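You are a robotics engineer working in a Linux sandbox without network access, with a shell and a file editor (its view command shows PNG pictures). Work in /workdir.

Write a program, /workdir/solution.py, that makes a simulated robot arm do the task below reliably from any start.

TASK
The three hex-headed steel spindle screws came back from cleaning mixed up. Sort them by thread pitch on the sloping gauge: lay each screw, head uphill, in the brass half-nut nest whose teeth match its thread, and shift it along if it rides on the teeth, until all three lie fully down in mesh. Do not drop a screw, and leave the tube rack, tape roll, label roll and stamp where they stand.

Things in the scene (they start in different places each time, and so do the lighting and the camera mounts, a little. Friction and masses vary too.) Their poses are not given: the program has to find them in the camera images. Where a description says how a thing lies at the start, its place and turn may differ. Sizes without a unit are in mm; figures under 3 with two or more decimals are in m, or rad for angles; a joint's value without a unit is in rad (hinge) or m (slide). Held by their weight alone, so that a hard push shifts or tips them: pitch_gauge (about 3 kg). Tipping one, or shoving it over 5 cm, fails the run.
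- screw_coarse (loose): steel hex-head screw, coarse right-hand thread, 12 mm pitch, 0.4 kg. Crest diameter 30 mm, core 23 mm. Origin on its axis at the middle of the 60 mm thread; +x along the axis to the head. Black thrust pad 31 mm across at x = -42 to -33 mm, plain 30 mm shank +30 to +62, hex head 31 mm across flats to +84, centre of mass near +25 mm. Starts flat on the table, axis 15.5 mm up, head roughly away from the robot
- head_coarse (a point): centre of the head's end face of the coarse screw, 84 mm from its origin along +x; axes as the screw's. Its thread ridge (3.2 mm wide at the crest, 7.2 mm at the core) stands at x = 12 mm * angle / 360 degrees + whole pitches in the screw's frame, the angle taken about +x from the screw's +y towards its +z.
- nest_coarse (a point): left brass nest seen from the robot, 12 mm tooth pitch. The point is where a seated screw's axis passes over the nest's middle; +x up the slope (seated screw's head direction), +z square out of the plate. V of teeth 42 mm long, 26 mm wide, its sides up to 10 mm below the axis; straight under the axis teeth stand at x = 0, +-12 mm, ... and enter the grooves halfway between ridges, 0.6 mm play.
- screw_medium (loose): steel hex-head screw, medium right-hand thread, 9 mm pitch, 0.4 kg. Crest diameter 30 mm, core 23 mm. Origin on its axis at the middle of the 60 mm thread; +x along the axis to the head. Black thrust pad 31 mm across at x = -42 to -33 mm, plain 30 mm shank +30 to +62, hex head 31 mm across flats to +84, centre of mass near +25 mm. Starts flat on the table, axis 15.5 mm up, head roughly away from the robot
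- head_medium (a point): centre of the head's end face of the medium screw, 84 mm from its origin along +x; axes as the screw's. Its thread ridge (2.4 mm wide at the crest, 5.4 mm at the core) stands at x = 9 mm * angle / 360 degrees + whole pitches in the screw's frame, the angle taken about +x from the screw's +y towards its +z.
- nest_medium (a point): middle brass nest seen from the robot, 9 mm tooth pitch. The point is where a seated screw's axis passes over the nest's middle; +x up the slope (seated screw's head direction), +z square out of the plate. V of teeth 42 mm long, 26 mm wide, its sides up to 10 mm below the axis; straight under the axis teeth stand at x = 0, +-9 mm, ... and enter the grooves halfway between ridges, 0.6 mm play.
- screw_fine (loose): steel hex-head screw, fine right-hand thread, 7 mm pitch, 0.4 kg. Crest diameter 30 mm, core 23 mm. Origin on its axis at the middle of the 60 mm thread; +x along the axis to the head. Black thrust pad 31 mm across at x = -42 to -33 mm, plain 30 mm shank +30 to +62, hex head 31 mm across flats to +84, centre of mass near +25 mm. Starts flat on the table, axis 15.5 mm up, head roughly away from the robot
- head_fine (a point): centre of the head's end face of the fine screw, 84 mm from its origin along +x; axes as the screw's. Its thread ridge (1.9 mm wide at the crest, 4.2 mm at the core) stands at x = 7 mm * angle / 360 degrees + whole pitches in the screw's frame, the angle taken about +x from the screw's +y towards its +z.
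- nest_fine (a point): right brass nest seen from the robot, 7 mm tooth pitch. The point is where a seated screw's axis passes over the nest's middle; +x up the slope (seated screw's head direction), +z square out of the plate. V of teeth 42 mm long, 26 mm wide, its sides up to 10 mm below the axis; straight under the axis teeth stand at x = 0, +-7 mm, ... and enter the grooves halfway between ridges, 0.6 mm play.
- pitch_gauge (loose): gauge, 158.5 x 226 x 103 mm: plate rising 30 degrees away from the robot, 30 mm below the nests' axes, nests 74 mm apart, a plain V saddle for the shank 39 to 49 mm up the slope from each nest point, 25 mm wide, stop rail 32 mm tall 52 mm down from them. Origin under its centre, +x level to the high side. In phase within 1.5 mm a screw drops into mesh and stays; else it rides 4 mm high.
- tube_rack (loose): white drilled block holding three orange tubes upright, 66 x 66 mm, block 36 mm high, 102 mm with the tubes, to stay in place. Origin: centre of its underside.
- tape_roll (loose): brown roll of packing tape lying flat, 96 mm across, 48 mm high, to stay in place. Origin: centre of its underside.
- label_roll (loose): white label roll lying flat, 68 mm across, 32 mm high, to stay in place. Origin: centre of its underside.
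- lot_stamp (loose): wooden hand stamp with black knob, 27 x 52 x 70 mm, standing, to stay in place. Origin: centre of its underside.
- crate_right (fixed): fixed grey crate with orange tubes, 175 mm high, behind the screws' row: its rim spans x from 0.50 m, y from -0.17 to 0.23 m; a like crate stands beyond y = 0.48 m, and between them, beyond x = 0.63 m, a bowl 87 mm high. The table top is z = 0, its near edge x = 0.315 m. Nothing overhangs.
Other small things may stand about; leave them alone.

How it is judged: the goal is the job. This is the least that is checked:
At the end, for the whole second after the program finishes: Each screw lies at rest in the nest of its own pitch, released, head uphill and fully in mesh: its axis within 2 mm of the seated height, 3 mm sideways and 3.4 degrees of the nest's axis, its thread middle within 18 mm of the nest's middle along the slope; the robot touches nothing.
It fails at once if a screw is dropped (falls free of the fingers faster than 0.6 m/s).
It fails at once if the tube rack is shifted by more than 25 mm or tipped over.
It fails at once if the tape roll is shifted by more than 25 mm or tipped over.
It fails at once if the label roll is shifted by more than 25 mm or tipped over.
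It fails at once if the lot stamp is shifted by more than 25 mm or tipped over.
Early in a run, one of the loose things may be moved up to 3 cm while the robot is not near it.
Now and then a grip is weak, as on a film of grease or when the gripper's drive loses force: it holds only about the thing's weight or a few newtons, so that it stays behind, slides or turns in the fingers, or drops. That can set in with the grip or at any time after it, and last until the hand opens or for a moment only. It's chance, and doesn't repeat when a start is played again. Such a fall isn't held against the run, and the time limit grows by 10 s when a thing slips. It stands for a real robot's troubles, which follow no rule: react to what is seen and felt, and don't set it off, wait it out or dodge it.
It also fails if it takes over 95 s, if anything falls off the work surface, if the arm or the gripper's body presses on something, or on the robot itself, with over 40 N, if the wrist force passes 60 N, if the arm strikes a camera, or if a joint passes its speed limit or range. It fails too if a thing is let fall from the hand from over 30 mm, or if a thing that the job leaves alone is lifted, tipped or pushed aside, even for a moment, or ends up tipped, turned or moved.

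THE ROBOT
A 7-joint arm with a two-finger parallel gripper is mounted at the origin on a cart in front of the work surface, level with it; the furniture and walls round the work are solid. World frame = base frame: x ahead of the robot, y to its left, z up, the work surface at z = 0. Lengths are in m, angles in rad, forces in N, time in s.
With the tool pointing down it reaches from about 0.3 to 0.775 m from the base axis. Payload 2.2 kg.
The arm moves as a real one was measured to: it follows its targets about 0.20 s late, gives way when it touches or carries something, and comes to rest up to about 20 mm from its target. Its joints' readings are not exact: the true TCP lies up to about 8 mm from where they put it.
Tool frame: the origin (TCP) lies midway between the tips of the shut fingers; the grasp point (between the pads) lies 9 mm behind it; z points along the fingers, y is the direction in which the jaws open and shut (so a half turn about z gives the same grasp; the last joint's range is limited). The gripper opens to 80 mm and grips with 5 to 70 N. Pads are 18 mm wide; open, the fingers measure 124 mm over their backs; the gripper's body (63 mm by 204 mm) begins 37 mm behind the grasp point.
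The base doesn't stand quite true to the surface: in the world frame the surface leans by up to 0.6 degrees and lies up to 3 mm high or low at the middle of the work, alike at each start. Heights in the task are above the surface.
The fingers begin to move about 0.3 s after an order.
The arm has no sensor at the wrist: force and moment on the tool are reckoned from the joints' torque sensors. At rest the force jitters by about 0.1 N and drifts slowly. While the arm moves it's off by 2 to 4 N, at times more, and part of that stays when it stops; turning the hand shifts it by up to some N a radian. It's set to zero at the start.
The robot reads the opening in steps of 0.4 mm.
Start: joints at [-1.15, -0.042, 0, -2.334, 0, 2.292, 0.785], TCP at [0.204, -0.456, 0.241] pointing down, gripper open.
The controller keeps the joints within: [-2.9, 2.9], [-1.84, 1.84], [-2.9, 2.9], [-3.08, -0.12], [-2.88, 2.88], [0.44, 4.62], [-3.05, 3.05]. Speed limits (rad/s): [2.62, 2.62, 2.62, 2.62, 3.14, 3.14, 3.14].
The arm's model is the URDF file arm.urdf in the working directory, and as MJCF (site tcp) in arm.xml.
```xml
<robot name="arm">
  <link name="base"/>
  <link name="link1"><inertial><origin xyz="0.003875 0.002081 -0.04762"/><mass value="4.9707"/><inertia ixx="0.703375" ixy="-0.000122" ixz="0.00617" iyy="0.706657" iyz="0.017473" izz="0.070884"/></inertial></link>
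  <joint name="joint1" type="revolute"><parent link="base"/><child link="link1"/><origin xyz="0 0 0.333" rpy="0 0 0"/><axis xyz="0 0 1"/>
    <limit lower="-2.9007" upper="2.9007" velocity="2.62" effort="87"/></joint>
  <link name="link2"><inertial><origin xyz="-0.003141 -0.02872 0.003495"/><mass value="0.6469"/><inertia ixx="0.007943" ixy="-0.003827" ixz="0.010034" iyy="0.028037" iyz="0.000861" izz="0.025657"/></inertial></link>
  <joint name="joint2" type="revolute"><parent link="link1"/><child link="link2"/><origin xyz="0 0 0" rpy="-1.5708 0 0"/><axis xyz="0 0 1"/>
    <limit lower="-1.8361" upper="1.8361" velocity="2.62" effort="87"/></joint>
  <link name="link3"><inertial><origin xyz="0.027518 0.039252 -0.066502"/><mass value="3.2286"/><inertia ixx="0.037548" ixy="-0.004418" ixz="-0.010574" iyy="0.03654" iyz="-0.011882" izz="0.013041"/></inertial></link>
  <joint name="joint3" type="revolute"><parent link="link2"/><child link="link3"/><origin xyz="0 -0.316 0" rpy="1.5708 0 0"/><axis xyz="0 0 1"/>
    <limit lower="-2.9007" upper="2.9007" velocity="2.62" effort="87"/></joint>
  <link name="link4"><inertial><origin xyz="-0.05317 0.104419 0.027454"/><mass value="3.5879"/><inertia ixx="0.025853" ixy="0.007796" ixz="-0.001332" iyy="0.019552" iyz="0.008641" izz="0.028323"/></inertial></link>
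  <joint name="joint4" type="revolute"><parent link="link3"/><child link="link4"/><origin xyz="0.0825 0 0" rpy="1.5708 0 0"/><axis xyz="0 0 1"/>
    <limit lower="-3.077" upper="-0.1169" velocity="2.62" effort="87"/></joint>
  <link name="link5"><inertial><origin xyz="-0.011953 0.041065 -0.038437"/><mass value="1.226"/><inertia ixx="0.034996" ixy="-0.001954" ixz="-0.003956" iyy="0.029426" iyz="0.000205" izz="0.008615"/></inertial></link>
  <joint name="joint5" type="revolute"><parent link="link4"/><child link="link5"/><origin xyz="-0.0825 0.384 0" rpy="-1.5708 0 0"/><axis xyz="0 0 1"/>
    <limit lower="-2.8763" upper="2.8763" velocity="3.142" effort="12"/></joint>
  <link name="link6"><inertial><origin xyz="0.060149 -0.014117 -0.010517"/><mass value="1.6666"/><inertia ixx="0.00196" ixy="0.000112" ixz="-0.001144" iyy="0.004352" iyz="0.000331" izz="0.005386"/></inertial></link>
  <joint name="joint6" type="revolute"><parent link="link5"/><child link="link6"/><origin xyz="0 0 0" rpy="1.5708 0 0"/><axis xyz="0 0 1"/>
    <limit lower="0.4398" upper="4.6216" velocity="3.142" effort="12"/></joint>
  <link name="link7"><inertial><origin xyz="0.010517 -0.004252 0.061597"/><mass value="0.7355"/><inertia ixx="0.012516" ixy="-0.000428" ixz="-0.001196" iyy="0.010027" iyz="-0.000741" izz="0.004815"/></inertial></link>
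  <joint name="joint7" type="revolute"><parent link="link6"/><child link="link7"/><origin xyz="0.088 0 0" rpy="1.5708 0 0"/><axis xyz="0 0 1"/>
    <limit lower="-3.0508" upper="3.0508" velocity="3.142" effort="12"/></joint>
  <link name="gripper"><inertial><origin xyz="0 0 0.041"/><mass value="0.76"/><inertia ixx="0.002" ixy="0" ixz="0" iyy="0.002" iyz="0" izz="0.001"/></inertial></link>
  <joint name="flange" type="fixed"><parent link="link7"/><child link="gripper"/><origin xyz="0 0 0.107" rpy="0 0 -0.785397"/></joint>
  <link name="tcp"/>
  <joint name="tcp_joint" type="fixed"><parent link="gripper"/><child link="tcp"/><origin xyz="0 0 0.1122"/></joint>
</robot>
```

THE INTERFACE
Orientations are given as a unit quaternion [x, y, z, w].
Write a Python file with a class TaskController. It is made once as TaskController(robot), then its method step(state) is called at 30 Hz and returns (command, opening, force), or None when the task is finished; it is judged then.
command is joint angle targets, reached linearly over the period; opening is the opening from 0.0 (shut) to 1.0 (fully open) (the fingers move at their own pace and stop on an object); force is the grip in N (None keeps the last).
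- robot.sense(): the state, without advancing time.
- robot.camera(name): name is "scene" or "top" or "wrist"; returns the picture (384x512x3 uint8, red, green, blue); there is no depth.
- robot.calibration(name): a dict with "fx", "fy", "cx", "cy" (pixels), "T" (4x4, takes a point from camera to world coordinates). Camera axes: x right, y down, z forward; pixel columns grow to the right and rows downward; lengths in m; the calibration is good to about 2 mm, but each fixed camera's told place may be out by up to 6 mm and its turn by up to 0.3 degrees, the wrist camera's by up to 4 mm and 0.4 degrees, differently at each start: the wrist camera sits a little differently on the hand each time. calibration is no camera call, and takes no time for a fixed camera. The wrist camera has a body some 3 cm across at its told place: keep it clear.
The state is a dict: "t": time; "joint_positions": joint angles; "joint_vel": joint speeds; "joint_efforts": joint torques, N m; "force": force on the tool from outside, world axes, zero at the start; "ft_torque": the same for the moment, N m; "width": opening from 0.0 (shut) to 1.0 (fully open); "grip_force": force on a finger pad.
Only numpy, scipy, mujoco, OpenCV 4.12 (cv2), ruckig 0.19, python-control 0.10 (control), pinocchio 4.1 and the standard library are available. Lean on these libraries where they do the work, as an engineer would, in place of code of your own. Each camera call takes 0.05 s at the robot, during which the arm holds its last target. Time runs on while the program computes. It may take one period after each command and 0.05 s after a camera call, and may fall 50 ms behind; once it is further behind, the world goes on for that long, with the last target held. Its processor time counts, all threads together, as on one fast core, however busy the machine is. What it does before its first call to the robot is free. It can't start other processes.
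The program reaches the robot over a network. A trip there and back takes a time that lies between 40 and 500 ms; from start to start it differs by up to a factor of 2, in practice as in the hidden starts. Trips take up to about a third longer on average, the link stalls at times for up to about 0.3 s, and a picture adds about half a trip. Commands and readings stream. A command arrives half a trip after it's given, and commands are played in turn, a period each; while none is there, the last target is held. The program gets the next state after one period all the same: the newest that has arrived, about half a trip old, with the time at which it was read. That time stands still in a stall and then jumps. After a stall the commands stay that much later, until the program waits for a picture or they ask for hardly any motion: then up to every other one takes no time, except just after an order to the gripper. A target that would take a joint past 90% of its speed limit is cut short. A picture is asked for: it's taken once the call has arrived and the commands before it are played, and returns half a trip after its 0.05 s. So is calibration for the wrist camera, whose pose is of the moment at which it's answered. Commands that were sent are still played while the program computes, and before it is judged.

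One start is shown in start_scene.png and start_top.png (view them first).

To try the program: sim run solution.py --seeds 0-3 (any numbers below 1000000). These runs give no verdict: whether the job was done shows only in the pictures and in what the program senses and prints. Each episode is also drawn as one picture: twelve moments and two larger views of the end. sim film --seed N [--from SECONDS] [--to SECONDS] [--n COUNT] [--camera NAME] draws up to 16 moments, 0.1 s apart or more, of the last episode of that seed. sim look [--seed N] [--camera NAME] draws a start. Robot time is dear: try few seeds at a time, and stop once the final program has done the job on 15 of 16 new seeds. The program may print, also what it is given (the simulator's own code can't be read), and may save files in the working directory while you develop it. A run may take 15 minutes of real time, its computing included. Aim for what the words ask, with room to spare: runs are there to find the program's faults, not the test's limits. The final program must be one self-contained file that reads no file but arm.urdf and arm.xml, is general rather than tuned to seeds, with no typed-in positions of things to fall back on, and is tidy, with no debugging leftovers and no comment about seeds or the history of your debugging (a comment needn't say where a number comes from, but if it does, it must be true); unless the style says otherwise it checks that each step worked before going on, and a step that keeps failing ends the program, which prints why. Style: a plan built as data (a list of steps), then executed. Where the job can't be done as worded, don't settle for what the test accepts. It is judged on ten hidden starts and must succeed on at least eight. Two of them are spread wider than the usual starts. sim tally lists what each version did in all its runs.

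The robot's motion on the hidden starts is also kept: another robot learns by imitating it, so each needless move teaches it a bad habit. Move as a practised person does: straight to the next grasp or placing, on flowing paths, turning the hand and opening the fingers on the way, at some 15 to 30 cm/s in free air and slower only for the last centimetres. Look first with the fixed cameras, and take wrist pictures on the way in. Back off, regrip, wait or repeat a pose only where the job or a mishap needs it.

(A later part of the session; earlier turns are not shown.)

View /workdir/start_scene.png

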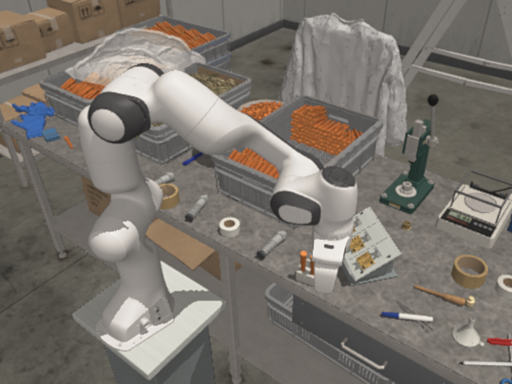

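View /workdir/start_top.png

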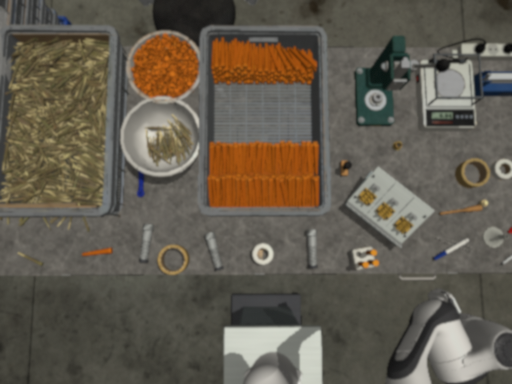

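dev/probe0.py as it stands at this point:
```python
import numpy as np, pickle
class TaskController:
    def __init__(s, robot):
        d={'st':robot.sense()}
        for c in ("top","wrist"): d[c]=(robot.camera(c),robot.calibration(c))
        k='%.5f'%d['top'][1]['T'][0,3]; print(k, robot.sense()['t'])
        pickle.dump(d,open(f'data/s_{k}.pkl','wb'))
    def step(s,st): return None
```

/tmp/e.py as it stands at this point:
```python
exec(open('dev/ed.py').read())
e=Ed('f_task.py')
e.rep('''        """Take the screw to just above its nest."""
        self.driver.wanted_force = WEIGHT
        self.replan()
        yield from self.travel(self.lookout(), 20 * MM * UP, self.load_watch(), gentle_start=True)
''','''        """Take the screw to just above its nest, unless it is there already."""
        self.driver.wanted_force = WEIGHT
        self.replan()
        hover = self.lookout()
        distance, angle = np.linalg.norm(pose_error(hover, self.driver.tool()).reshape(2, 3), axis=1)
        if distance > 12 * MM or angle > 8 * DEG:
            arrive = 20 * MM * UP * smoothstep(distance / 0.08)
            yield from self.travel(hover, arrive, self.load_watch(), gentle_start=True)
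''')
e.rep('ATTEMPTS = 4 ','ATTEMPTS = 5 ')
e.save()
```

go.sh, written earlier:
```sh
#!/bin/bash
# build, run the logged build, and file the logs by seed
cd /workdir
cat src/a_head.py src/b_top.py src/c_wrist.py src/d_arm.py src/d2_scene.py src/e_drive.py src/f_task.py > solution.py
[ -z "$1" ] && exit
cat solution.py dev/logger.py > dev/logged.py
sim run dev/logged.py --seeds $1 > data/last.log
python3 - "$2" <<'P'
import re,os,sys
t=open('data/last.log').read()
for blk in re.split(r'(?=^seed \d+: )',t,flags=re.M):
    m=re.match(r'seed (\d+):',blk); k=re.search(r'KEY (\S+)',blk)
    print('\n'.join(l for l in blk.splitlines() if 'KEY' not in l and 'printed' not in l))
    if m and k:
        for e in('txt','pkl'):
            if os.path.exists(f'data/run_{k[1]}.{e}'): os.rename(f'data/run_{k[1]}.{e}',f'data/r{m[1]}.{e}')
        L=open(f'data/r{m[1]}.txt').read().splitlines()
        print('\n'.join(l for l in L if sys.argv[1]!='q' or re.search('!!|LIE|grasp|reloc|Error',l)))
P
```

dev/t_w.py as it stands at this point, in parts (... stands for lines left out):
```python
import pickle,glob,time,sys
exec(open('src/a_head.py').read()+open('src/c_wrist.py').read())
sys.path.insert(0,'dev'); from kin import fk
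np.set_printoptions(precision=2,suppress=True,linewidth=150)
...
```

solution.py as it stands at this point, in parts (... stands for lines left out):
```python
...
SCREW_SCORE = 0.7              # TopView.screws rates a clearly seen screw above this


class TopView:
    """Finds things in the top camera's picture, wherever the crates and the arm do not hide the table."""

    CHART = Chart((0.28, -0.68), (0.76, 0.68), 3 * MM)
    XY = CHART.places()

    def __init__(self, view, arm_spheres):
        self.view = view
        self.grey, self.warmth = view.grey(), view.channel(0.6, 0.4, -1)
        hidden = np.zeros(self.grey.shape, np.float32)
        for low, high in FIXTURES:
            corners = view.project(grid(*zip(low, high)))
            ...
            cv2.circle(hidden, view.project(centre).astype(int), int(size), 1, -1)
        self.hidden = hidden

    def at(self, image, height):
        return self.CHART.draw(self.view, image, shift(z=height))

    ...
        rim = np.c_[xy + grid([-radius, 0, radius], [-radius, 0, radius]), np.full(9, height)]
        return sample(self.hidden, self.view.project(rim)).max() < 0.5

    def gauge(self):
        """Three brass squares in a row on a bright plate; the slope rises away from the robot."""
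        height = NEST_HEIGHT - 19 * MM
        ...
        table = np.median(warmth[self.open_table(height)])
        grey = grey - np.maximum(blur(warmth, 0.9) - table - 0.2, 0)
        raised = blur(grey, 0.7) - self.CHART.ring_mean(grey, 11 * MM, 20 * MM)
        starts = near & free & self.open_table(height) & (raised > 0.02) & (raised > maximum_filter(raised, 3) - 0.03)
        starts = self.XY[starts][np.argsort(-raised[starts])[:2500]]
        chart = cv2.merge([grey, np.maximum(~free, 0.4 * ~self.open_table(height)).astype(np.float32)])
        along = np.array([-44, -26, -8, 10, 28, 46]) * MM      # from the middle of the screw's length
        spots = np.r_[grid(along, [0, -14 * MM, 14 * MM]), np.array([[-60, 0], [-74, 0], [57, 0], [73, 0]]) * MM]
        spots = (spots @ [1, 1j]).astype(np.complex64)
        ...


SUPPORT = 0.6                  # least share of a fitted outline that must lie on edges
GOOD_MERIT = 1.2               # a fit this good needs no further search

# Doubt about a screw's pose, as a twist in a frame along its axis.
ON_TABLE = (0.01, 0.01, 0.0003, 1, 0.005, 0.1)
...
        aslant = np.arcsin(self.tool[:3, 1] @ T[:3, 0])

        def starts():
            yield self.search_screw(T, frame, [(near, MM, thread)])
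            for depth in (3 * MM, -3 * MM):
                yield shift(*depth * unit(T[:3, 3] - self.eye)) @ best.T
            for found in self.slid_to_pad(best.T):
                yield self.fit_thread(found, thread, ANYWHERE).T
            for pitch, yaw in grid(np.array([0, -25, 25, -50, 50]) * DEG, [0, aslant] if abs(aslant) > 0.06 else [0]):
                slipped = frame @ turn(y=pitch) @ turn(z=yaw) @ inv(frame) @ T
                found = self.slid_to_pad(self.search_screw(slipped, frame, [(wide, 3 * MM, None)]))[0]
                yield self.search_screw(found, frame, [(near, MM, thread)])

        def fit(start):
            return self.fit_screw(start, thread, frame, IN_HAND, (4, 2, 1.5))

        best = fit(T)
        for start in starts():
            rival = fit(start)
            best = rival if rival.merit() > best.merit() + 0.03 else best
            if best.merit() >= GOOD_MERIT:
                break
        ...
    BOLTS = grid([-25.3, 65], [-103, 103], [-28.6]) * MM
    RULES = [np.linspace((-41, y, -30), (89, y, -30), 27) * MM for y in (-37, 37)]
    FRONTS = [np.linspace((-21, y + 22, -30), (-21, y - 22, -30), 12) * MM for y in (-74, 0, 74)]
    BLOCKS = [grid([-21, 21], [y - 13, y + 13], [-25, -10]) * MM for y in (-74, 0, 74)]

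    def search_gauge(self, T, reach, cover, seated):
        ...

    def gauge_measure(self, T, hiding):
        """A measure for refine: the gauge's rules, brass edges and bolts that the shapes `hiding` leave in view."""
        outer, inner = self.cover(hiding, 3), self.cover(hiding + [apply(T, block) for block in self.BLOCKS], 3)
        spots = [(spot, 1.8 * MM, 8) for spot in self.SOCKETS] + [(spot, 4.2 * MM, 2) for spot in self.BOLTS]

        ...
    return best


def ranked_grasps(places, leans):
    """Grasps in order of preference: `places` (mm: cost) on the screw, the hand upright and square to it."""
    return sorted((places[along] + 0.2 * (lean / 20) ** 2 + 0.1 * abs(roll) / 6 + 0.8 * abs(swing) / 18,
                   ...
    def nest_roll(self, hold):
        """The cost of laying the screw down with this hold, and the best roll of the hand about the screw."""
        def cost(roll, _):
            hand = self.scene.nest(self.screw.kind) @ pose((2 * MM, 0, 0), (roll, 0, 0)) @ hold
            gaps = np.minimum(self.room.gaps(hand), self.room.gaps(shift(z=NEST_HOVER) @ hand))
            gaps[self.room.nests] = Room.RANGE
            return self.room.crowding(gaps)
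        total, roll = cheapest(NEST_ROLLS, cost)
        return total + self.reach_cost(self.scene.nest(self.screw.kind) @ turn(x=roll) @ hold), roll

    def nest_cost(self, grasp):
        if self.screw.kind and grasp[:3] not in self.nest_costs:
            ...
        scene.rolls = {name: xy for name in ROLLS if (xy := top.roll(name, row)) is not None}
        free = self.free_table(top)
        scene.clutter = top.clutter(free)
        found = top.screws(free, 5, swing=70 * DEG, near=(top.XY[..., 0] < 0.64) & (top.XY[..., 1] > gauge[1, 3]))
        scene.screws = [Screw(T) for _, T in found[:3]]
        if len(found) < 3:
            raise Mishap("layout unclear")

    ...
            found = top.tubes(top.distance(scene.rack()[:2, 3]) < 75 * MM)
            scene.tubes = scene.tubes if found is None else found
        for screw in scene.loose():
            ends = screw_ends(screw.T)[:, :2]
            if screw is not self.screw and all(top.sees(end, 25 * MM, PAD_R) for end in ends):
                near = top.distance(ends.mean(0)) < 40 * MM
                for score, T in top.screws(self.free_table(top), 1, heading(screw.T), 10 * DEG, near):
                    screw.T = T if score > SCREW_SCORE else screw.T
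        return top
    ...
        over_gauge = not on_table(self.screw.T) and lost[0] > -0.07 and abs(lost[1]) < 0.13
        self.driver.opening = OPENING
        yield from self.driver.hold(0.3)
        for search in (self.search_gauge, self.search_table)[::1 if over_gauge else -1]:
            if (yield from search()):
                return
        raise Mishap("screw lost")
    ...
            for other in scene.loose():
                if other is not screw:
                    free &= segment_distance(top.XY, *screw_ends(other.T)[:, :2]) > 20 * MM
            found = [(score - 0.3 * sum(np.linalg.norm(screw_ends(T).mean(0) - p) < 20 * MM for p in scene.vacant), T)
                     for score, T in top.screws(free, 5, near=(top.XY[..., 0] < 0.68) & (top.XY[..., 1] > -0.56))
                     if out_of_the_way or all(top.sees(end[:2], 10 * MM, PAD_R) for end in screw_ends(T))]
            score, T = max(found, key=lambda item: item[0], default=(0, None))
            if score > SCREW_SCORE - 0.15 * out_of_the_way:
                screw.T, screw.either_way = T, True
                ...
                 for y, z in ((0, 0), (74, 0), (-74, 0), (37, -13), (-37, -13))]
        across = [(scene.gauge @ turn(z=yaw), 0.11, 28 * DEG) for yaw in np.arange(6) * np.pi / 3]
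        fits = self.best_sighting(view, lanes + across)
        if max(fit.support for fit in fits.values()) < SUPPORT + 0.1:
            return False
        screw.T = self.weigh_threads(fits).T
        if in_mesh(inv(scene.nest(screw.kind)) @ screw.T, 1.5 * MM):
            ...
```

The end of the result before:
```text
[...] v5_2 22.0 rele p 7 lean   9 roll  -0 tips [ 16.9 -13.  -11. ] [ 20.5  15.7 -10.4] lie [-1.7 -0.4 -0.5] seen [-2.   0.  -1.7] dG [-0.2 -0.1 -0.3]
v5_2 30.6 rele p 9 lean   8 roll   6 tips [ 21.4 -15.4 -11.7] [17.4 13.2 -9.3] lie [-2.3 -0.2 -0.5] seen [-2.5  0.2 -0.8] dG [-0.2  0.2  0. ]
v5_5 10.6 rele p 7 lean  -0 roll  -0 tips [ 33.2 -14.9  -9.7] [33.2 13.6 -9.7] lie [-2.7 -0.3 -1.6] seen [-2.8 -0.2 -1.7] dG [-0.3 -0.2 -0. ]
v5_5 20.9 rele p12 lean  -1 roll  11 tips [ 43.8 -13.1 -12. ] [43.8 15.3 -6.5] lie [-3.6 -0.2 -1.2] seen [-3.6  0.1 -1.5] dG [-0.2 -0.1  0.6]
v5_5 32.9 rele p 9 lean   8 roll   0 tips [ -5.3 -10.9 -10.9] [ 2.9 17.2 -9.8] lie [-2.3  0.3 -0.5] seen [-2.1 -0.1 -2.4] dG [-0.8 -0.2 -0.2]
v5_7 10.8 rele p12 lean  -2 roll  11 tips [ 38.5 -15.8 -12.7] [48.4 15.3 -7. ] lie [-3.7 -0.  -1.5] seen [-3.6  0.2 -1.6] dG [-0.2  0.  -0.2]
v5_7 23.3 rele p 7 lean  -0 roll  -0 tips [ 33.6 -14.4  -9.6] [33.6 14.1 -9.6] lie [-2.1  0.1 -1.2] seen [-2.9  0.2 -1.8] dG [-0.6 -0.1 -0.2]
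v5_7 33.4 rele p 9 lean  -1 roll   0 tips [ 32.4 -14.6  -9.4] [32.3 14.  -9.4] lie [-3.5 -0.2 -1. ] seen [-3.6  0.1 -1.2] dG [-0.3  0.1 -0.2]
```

```bash
cd /workdir && sim run dev/probe0.py --seeds 107,200-223 > data/p0c.log; python3 - <<'EOF'
import re,os
t=open('data/p0c.log').read()
for blk in re.split(r'(?=^seed \d+: )',t,flags=re.M):
    m=re.match(r'seed (\d+): ran',blk); k=re.search(r'^\s+(\d\.\d{5}) ',blk,re.M)
    if m and k: os.rename(f'data/s_{k[1]}.pkl',f'data/start_{int(m[1]):03d}.pkl')
EOF
head -5 data/p0c.log; python3 dev/t_top.py 107,200,201,202,203,204,205,206,207,208,209,210,211,212,213,214,215,216,217,218,219,220,221,222,223
```

View /workdir/data/m.png

```text
seed 107: ran (1.58 s)
  peaks (forces smoothed over 0.04 s; joint_speed as a share of its limit): {'wrist_N': 0.04, 'joint_speed': 0.0}
  printed:
    0.40552 0.2667
seed 200: ran (1.63 s)
107 0.14 [ 542. -281.] -19 ['tape', 'label'] True 93 1.06(395,163,-10) 1.03(408,-53,48) 0.52(438,556,-13) 0.39(431,605,25) 0.38(557,259,0)
200 0.38 [ 561. -274.] -35 ['tape', 'label'] True 85 0.99(390,151,-14) 0.93(482,459,-25) 0.88(383,-72,-18) 0.53(435,559,-12) 0.40(426,606,36)
201 0.40 [ 564. -269.] -23 ['tape', 'label'] True 85 1.04(472,243,16) 1.02(399,-127,27) 0.99(383,156,-11) 0.53(438,567,-16) 0.43(329,180,74)
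202 0.43 [ 533. -282.] -20 ['tape', 'label'] True 95 0.96(395,230,3) 0.93(389,-150,-6) 0.93(481,357,27) 0.48(439,562,-14) 0.38(342,167,57)
203 0.40 [ 568. -277.] -33 ['tape', 'label'] True 107 1.02(436,418,-10) 1.01(405,29,29) 0.99(379,209,4) 0.51(435,573,-13) 0.39(471,-201,41)
204 0.41 [ 561. -263.] -34 ['tape', 'label'] True 105 1.04(395,0,-11) 1.02(414,135,-28) 1.00(496,398,-1) 0.50(444,559,-12) 0.43(449,-136,-74)
205 0.41 [ 577. -292.] -35 ['tape', 'label'] True 96 0.99(486,252,14) 0.98(379,-117,-24) 0.97(514,399,-25) 0.53(339,-167,-66) 0.45(439,565,-12)
206 0.39 [ 568. -284.] -31 ['tape', 'label'] True 85 0.99(557,273,18) 0.98(384,-153,25) 0.96(399,98,31) 0.43(434,559,-18) 0.41(329,-230,70)
207 0.41 [ 527. -279.] -23 ['tape', 'label'] True 103 1.07(521,285,-11) 1.05(397,92,1) 1.03(392,4,8) 0.51(429,562,-18) 0.48(482,9,-37)
208 0.40 [ 564. -265.] -25 ['tape', 'label'] True 100 0.96(392,118,20) 0.95(381,-179,31) 0.95(498,266,20) 0.48(438,565,-16) 0.31(416,92,11)
209 0.40 [ 549. -280.] -40 ['tape', 'label'] True 85 1.04(373,112,2) 1.03(395,-18,-9) 1.00(555,265,16) 0.50(435,556,-18) 0.35(411,-337,57)
210 0.42 [ 550. -276.] -22 ['tape', 'label'] True 80 1.06(404,172,42) 1.05(389,-102,18) 1.04(399,397,-14) 0.52(436,552,-13) 0.51(566,481,-31)
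211 0.40 [ 533. -283.] -22 ['tape', 'label'] True 97 0.98(396,-45,-12) 0.98(497,356,18) 0.91(406,141,-39) 0.46(342,117,26) 0.39(427,566,-16)
212 0.39 [ 537. -287.] -18 ['tape', 'label'] True 85 0.95(402,-102,36) 0.93(385,193,25) 0.83(505,298,4) 0.48(440,563,-20) 0.39(488,-13,40)
213 0.40 [ 554. -262.] -29 ['tape', 'label'] True 68 1.04(463,289,26) 1.01(376,-110,-2) 0.98(369,93,25) 0.50(432,567,-18) 0.39(343,151,-32)
214 0.36 [ 504. -285.] -14 ['tape', 'label'] True 62 1.01(385,10,-6) 0.95(451,237,35) 0.88(593,315,-44) 0.51(436,561,-16) 0.39(333,-148,-63)
215 0.39 [ 548. -298.] -16 ['tape', 'label'] True 96 1.03(379,166,10) 1.00(371,-103,10) 1.00(544,303,6) 0.49(437,565,-18) 0.42(330,183,76)
216 0.40 [ 562. -259.] -23 ['tape', 'label'] True 86 1.04(476,272,11) 1.03(388,-122,5) 1.01(403,104,9) 0.51(435,568,-12) 0.44(346,249,16)
217 0.39 [ 559. -253.] -22 ['tape', 'label'] True 90 0.96(407,-165,5) 0.95(409,151,6) 0.87(535,367,3) 0.50(439,573,-16) 0.42(339,209,-52)
218 0.41 [ 559. -273.] -22 ['tape', 'label'] True 105 1.03(441,307,16) 1.02(386,-99,-28) 1.01(407,26,-28) 0.51(434,563,-18) 0.42(455,-189,-58)
219 0.40 [ 533. -283.] -12 ['tape', 'label'] True 70 1.06(418,444,1) 1.02(379,127,-6) 1.01(393,34,-29) 0.52(433,567,-16) 0.44(406,382,25)
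220 0.35 [ 549. -292.] -14 ['tape', 'label'] True 71 1.04(381,143,18) 1.02(412,-202,-5) 1.02(494,280,11) 0.50(438,564,-14) 0.34(432,311,-29)
221 0.35 [ 530. -285.] -21 ['tape', 'label'] True 92 1.00(463,251,24) 0.98(391,-197,-3) 0.97(473,393,31) 0.48(435,571,-16) 0.32(421,583,57)
222 0.34 [ 524. -266.] -15 ['tape', 'label'] True 73 1.00(474,243,21) 0.98(395,166,-10) 0.94(398,-77,-25) 0.50(434,560,-20) 0.36(480,201,-28)
223 0.40 [ 573. -274.] -31 ['tape', 'label'] True 105 0.99(422,-191,-29) 0.98(483,310,-14) 0.98(386,145,10) 0.44(342,-154,-53) 0.42(440,571,-18)
```

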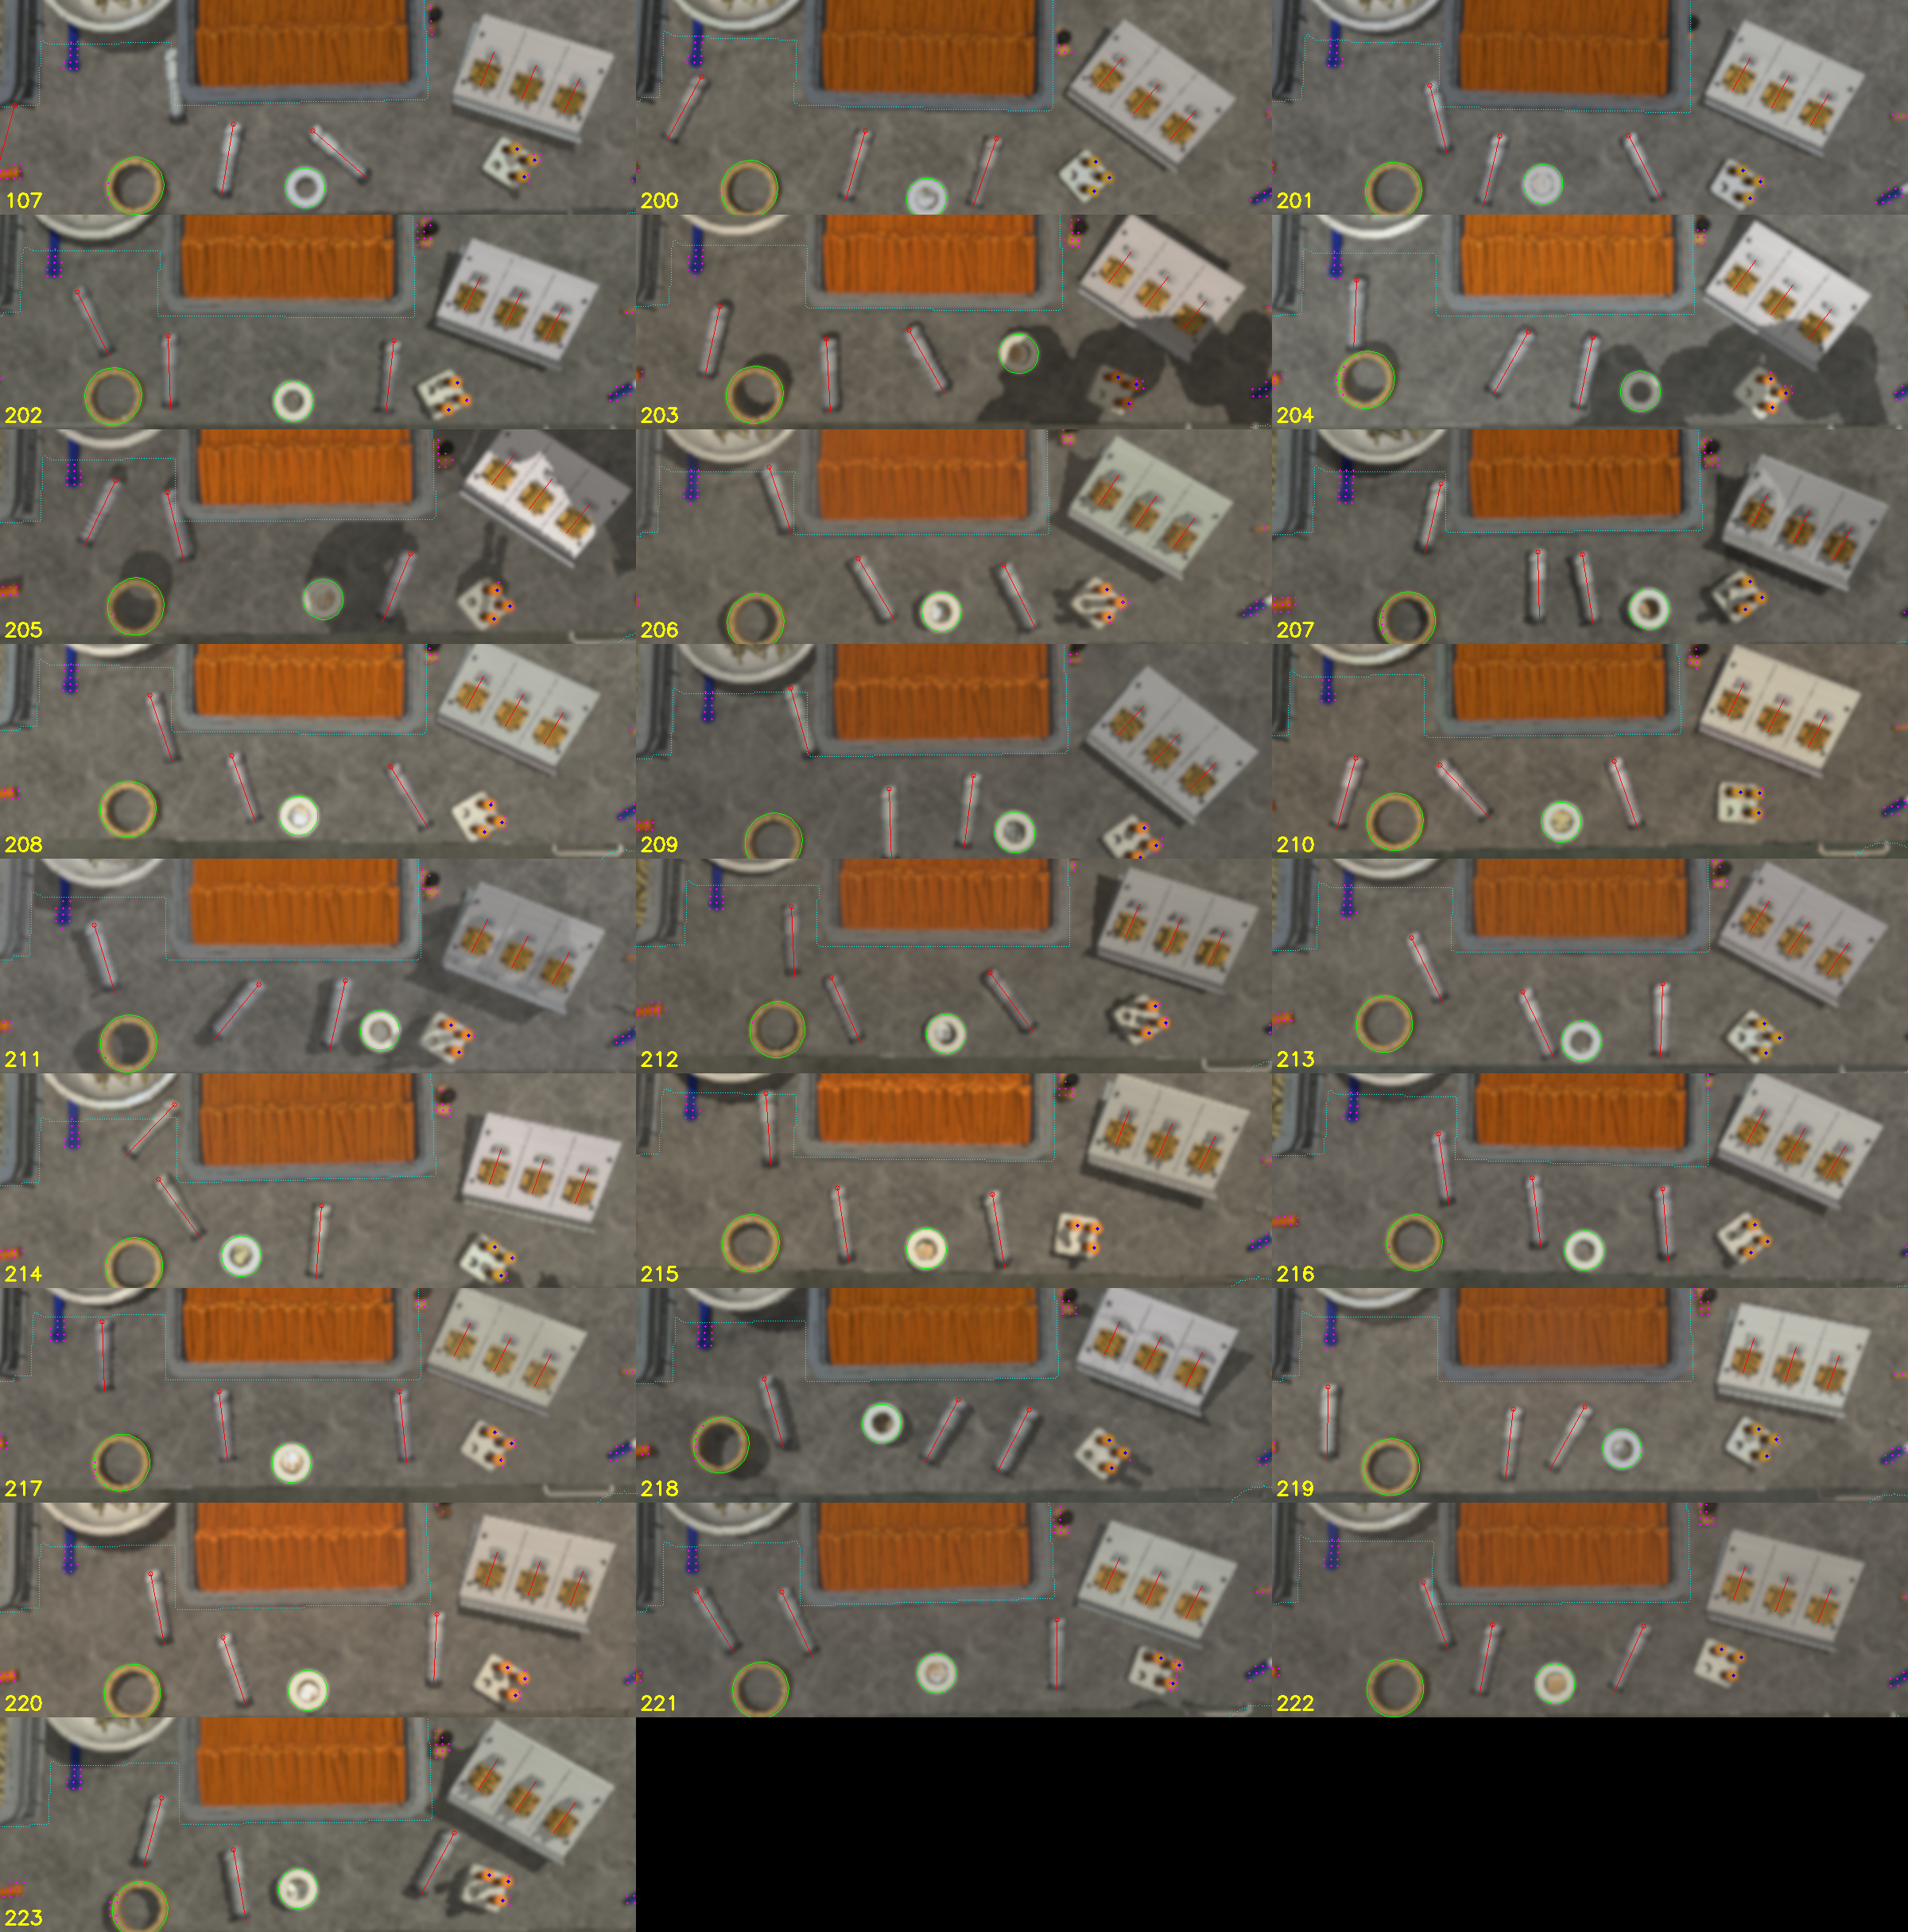

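```bash
cd /workdir && grep -n -A14 "find_screw" data/r21.txt | cut -c1-110 | head -60; grep -n "fit_thread" data/r21.txt | awk '{print $5,$7}' | tr '\n' ';'; cat dev/t_slip.py dev/t_id.py
```

```text
31: 10.1 find_screw w 0.4 F 7 
32-     gauge [-2.3 -0.6 -0.7 -0.1  0.1 -0. ] cpu 0.01
33-     find d [ 2.4  0.3 -1.9  0.  -1.  -0.2] cpu 0.02
34-     fit_thread 12 sup 0.74 thr 0.29 roll 179 cpu 0.01
35-     fit_thread 9 sup 0.91 thr 0.73 roll 12 cpu 0.01
36-     fit_thread 7 sup 0.71 thr 0.21 roll -107 cpu 0.00
37:!! 11.3 s, step find_screw: fell into mesh
38- 11.3 approach w 50.1 F 0 
39- 13.3 identify w 50.1 F 0 
40-     find d [-0.5 -2.5 -0.  -0.   0.1  0.6] cpu 0.01
41-     fit_thread 12 sup 0.91 thr 0.60 roll -5 cpu 0.01
42-     fit_thread 7 sup 0.69 thr 0.19 roll 98 cpu 0.01
43- 13.5 make_room w 50.1 F 0 
44- 13.5 grasp w 50.1 F 0 ((39, 0, 0, 0), 'coarse', array([ 405.4, -162.1]))
45- 15.0 check_grip w 28.9 F 68 
46-     fit_held 12 sup 0.87 thr 0.72 d [-0.1  0.5 -0.5  0.7 -0.2 -0.4] cpu 0.02
47- 15.2 carry w 28.9 F 68 
48-   INJECT 17.1 (1, 'carry')
49-!! 17.9 s, step carry: screw slipped
50- 17.9 check_hold w 41.3 F 0 
51-!! 18.1 s, step check_hold: screw fell
--
53: 18.1 find_screw w 20.1 F 0 
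54-     gauge [-0.6 -0.1 -0.6 -0.  -0.  -0. ] cpu 0.01
55-     find d [ 0.9  8.6 -3.3  0.   6.2  2.5] cpu 0.03
56-     fit_thread 12 sup 0.53 thr 0.14 roll -71 cpu 0.01
57-     fit_thread 7 sup 0.57 thr 0.23 roll -106 cpu 0.01
58-     find d [ 0.9  0.1 -1.2 -0.   1.2  0.6] cpu 0.01
59-     fit_thread 12 sup 0.94 thr 0.77 roll -6 cpu 0.01
60-     fit_thread 7 sup 0.71 thr 0.17 roll -139 cpu 0.01
61:!! 19.6 s, step find_screw: fell into mesh
62- 19.6 approach w 50.1 F 0 
63- 23.1 identify w 50.1 F 0 
64-     find d [22.7 -3.3 -0.1 -0.  -0.  -1.3] cpu 0.01
65-     fit_thread 7 sup 0.85 thr 0.55 roll -13 cpu 0.01
66-     find d [22.7 -3.3 -0.1 -0.  -0.  -1.3] cpu 0.02
67-     fit_thread 7 sup 0.85 thr 0.56 roll -13 cpu 0.01
68-     find d [ 3.  -5.8 -0.   0.   0.  -0.5] cpu 0.01
69-     fit_thread 7 sup 0.32 thr 0.30 roll 166 cpu 0.01
70-     find d [-30.4  -2.3  -0.    0.   -0.    3.8] cpu 0.01
71-     fit_thread 7 sup 0.22 thr 0.01 roll -46 cpu 0.01
72- 23.3 make_room w 50.1 F 0 
73-     reloc ((-43, 12, -18, -6), array([530. , 354.4]), 10, 0.012) cpu 0.30
74- 27.3 let_go w 29.7 F 70 
75-!! 27.9 s, step make_room: screw moved
0.70 0.23;0.89 0.55;0.70 0.24;0.70 0.23;0.89 0.56;0.69 0.23;0.33 0.04;0.31 -0.00;0.31 -0.00;0.19 0.07;0.20 0.05;0.19 0.08;0.74 0.29;0.91 0.73;0.71 0.21;0.91 0.60;0.69 0.19;0.53 0.14;0.57 0.23;0.94 0.77;0.71 0.17;0.85 0.55;0.85 0.56;0.32 0.30;0.22 0.01;0.93 0.55;0.93 0.55;0.29 0.19;0.23 0.09;# start fit_held from poses that differ from the truth as after a slip
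import pickle,sys,time
exec(open('solution.py').read()); np.set_printoptions(precision=1,suppress=True,linewidth=200)
arm=Arm(); SC=[1e3,1e3,1e3,57,57,57]; rng=np.random.default_rng(0); res=[]
for s in sys.argv[1:]:
  for rec in pickle.load(open(f'data/{s}.pkl','rb'))['pics']:
    for n,T,th,r in rec['fits']:
      if n=='fit_held' and r[1]>.8 and not(s=='v4_2' and rec['t']>23):
        v=WristView(*rec['args']); th=Thread(*th); G=v.tool@shift(z=-.008); f0=v.fit_held(r[0],th)
        for big in(0,1):
            m=rng.uniform(-1,1,3)*([20e-3,4e-3,25*DEG] if big else [4e-3,3e-3,4*DEG])
            t=time.process_time(); f=v.fit_held(G@inv(pose((m[0],0,m[1]+.003*big),(0,m[2],0)))@inv(G)@f0.T,th); e=twist(inv(f0.T)@f.T)*SC
            ok=abs(e[[0,1,2,4,5]]).max()<1.2 and abs(e[3])<20; res.append((big,ok,time.process_time()-t))
            if not ok: print(s,'%.1f'%rec['t'],m*[1e3,1e3,57],'true %.2f got %.2f %.2f'%(f0.merit(),f.merit(),f.support),e)
res=np.array(res,float)
for b in(0,1): print(b,res[res[:,0]==b,1:].mean(0)*[100,1000],res[:,2].max())
import pickle,sys,time
exec(open('solution.py').read()); np.set_printoptions(precision=1,suppress=True,linewidth=200)
arm=Arm(); SC=[1e3,1e3,1e3,57,57,57]; rng=np.random.default_rng(0); res=[]
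class D:
    def look(s):
        return s.v
        yield
for s in sys.argv[1:]:
  for rec in pickle.load(open(f'data/{s}.pkl','rb'))['pics']:
    if rec['step']!='identify' or 'finds' not in rec: continue
    a=list(rec['args'])
    if s[:2]=='v4': a[2]=arm.fk(rec['q']+Arm.JOINT_OFFSETS)
    def run(T):
        c=TaskController.__new__(TaskController); c.driver=D(); c.driver.v=WristView(*a); c.held=None; c.screw=Screw(T); c.scene=Scene(np.eye(4),screws=[c.screw]); c.replan=lambda:0; c.other_screws=lambda:rec['finds'][0][0][1]
        try: list(c.identify())
        except Mishap: return None
        return c.screw
    A=rec['finds'][0][0][0]; ref=run(lying(*A[:2,3],heading(A)))
    if ref is None: print(s,rec['t'],'NONE'); continue
    print(s,'%.1f'%rec['t'],ref.kind,np.array(list(ref.evidence.values()))*100,twist(inv(A)@upright(ref.T))*SC,end=' ')
    for big in(0,0,1,1,1,1):
        an=rng.uniform(0,7); d=np.array([np.cos(an),np.sin(an)])*(rng.uniform(.015,.036) if big else rng.uniform(0,.009))
        t=time.process_time(); r=run(lying(*ref.T[:2,3]+d,heading(ref.T)+rng.uniform(-.08,.08)))
        ok=r is not None and r.kind==ref.kind and np.abs((r.T-ref.T)[:3,3]).max()<.002; res.append((big,ok,time.process_time()-t)); print('.' if ok else 'N' if r is None else 'X(%s %s)'%(r.kind,twist(inv(ref.T)@r.T)*SC),end='')
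    print()
res=np.array(res,float)
for b in(0,1): print(b,res[res[:,0]==b,1:].mean(0)*[100,1000],res[:,2].max())
```

```bash
cd /workdir && cp solution.py dev/sol_v8.py; cat > /tmp/e.py <<'EOF'
exec(open('dev/ed.py').read())
# --- top camera
e=Ed('b_top.py')
e.rep('''        starts = near & free & self.open_table(height) & (raised > 0.02) & (raised > maximum_filter(raised, 3) - 0.03)
''','''        starts = near & free & self.FLOOR & (raised > 0.02) & (raised > maximum_filter(raised, 3) - 0.03)
        starts &= self.at(self.behind_arm, height) < 0.5
''')
e.rep('''        chart = cv2.merge([grey, np.maximum(~free, 0.4 * ~self.open_table(height)).astype(np.float32)])
''','''        unlikely = np.maximum(~free, 0.4 * ~self.FLOOR + 0.1 * ~self.open_table(height))
        chart = cv2.merge([grey, unlikely.astype(np.float32)])
''')
e.rep('''    XY = CHART.places()
''','''    XY = CHART.places()
    FLOOR = table_floor(XY)
''')
e.rep('''class TopView:''','''def table_floor(xy):
    """Where on the table the axis of a lying screw can be."""
    points = np.dstack([xy, np.full(xy.shape[:2], PAD_R)])
    return np.all([box_distance(points, *box) > PAD_R for box in FIXTURES], 0) & (xy[..., 0] > TABLE_EDGE)


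class TopView:''')
e.between('''        hidden = np.zeros(self.grey.shape, np.float32)''','''    def at(self''','''        self.behind_arm = np.zeros(self.grey.shape, np.float32)
        for centre, radius in arm_spheres:
            size = radius * view.K[0, 0] / (view.eye[2] - centre[2])
            cv2.circle(self.behind_arm, view.project(centre).astype(int), int(size), 1, -1)
        self.hidden = self.behind_arm.copy()
        for low, high in FIXTURES:
            corners = view.project(grid(*zip(low, high)))
            cv2.fillConvexPoly(self.hidden, cv2.convexHull(corners.astype(np.int32)), 1)

''')
e.rep('''    def gauge(self):''','''    def sees_screw(self, T, margin):
        return all(self.sees(end, margin, PAD_R) for end in screw_ends(T)[:, :2])

    def credit(self, score, T):
        """A score from `screws`, made up for the part of a screw at T that is hidden."""
        axis = np.linspace(*screw_ends(T), 9)
        return max(score, min(score + 0.3 * sample(self.hidden, self.view.project(axis)).mean(), SCREW_SCORE))

    def gauge(self):''')
e.save()

e=Ed('f_task.py')
e.rep('''        found = top.screws(free, 5, swing=70 * DEG, near=(top.XY[..., 0] < 0.64) & (top.XY[..., 1] > gauge[1, 3]))
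        scene.screws = [Screw(T) for _, T in found[:3]]
''','''        found = top.screws(free, 7, swing=70 * DEG, near=(top.XY[..., 0] < 0.64) & (top.XY[..., 1] > gauge[1, 3]))
        scene.screws = [Screw(T) for _, T in sorted(found, key=lambda item: -top.credit(*item))[:3]]
''')
e.rep('''            ends = screw_ends(screw.T)[:, :2]
            if screw is not self.screw and all(top.sees(end, 25 * MM, PAD_R) for end in ends):
                near = top.distance(ends.mean(0)) < 40 * MM
''','''            if screw is not self.screw and top.sees_screw(screw.T, 25 * MM):
                near = top.distance(screw_ends(screw.T).mean(0)) < 40 * MM
''')
e.between('''            found = [(score - 0.3 * sum(''','''            score, T = max(found''','''            likenesses = top.screws(free, 7, near=(top.XY[..., 0] < 0.68) & (top.XY[..., 1] > -0.56))
            found = [(top.credit(score, T), T) for score, T in likenesses
                     if (out_of_the_way or top.sees_screw(T, 10 * MM)) and
                     all(np.linalg.norm(screw_ends(T).mean(0) - place) > 20 * MM for place in scene.vacant[-2:])]
''')
e.rep('''        for search in (self.search_gauge, self.search_table)[::1 if over_gauge else -1]:
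''','''        searches = [self.search_table, self.search_gauge] if self.screw.kind else [self.search_table]
        for search in searches[::-1 if over_gauge else 1]:
''')
e.rep('''        if max(fit.support for fit in fits.values()) < SUPPORT + 0.1:
            return False''','''        if max(map(ScrewFit.merit, fits.values())) < FAIR_MERIT:
            return False''')
e.save()

e=Ed('c_wrist.py')
e.rep('''GOOD_MERIT = 1.2               # a fit this good needs no further search
''','''FAIR_MERIT = 1.0               # a fit this good is a screw's, not that of a plain straight edge
GOOD_MERIT = 1.2               # a fit this good needs no further search
''')
e.rep('''    BLOCKS = [''','''    RAIL = grid([-58, -52], [-113, 113], [-30, 2]) * MM
    BLOCKS = [''')
e.rep('''        outer, inner = self.cover(hiding, 3),''','''        hiding = hiding + [apply(T, self.RAIL)]
        outer, inner = self.cover(hiding, 3),''')
e.rep('''            yield self.search_screw(T, frame, [(near, MM, thread)])
            for depth in (3 * MM, -3 * MM):
                yield shift(*depth * unit(T[:3, 3] - self.eye)) @ best.T
            for found in self.slid_to_pad(best.T):
                yield self.fit_thread(found, thread, ANYWHERE).T
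''','''            """Poses to fit from, each with the gain in merit that it takes to believe the result."""
            yield self.search_screw(T, frame, [(near, MM, thread)]), 0.03
            for depth in (3 * MM, -3 * MM):
                yield shift(*depth * unit(T[:3, 3] - self.eye)) @ best.T, 0.03
            for found in self.slid_to_pad(best.T):
                yield self.fit_thread(found, thread, ANYWHERE).T, 0.08
''')
e.rep('''                yield self.search_screw(found, frame, [(near, MM, thread)])
''','''                yield self.search_screw(found, frame, [(near, MM, thread)]), 0.08
''')
e.rep('for start in starts():','for start, gain in starts():').rep('best.merit() + 0.03 else','best.merit() + gain else')
e.save()

e=Ed('d2_scene.py')
e.rep('''def ranked_grasps(''','''def tip_snag(hand):
    """A cost for finger tips that would land on the brass or the saddle; `hand` is in the nest's frame."""
    x, y, z = apply(hand, grid(span(9, 3), [-14, 14], [0]) * MM).T / MM
    over = ((np.abs(x) < 23) | (np.abs(x - 44) < 7)) * np.clip((14 - np.abs(y)) / 1.5, 0, 1)
    return np.max(over * np.maximum(-10 - z, 0)) ** 2


def ranked_grasps(''')
e.rep('''            hand = self.scene.nest(self.screw.kind) @ pose((2 * MM, 0, 0), (roll, 0, 0)) @ hold
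            gaps = np.minimum(self.room.gaps(hand), self.room.gaps(shift(z=NEST_HOVER) @ hand))
            gaps[self.room.nests] = Room.RANGE
            return self.room.crowding(gaps)
        total, roll = cheapest(NEST_ROLLS, cost)
        return total + self.reach_cost(self.scene.nest(self.screw.kind) @ turn(x=roll) @ hold), roll
''','''            hand = nest @ pose((2 * MM, 0, 0), (roll, 0, 0)) @ hold
            gaps = np.minimum(self.room.gaps(hand), self.room.gaps(shift(z=NEST_HOVER) @ hand))
            gaps[self.room.nests] = Room.RANGE
            return self.room.crowding(gaps) + tip_snag(turn(x=roll) @ hold)

        nest = self.scene.nest(self.screw.kind)
        total, roll = cheapest(NEST_ROLLS, cost)
        return total + self.reach_cost(nest @ turn(x=roll) @ hold), roll
''')
e.save()
EOF
python3 /tmp/e.py; dev/go.sh; export OMP_NUM_THREADS=1; sed -i "s/in L))/in L),'| took',[int(s.T[1,3]*1000) for s in sc.screws])/" dev/t_top.py; python3 dev/t_top.py $(seq -s, 0 47),107,$(seq -s, 200 223) | cut -d' ' -f1,2,9- | sed 's/.*True [0-9]* //' | awk '{print NR-1,$1,$2,$3,$4,$5}' | sort -k4 | awk 'NR<8'; echo; python3 dev/t_top.py $(seq -s, 0 47),107,$(seq -s, 200 223) > /tmp/top.txt;  sed 's/.*True [0-9]* //' /tmp/top.txt | awk '{print NR-1,$3,$4}' | sort -k3 -r | head -8; grep ^107 /tmp/top.txt
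```

```text
63 1.01(385,10,-6) 0.95(451,237,35) 0.79(595,313,-42) 0.51(436,561,-16) 0.40(557,-191,-8)
61 0.95(402,-102,36) 0.93(385,193,25) 0.83(505,298,4) 0.48(440,563,-20) 0.38(557,-180,-11)
20 0.99(536,267,31) 0.95(391,-76,-27) 0.86(392,179,9) 0.55(441,310,-75) 0.55(554,-194,-6)
33 1.00(400,188,-24) 0.96(419,295,6) 0.87(377,-117,5) 0.50(438,565,-12) 0.40(347,-301,-37)
66 0.96(407,-165,5) 0.95(409,151,6) 0.87(535,367,3) 0.50(439,573,-16) 0.42(339,209,-52)
21 0.97(406,-159,-4) 0.97(402,104,-12) 0.87(554,287,-11) 0.49(441,573,-18) 0.48(348,-209,48)
49 0.99(390,151,-14) 0.93(482,459,-25) 0.88(383,-72,-18) 0.53(435,559,-12) 0.38(427,595,-22)

60 0.91(406,141,-39) 0.59(551,-183,-11)
22 0.99(374,-112,-1) 0.59(350,259,-18)
72 0.98(386,145,10) 0.58(560,-173,-10)
20 0.86(392,179,9) 0.55(441,310,-75)
32 0.95(424,473,5) 0.54(439,576,-13)
5 0.99(400,-110,10) 0.54(439,562,-14)
24 1.02(380,-206,6) 0.54(432,571,-14)
11 1.00(368,229,8) 0.54(429,562,-13)
107 0.10 [ 542. -281.] -19 ['tape', 'label'] True 93 1.06(395,163,-10) 1.03(408,-53,48) 1.00(527,251,8) 0.52(438,556,-13) 0.39(431,605,25) 0.34(336,-69,67) 0.33(563,-188,-8) | took [163, -53, 251]
```

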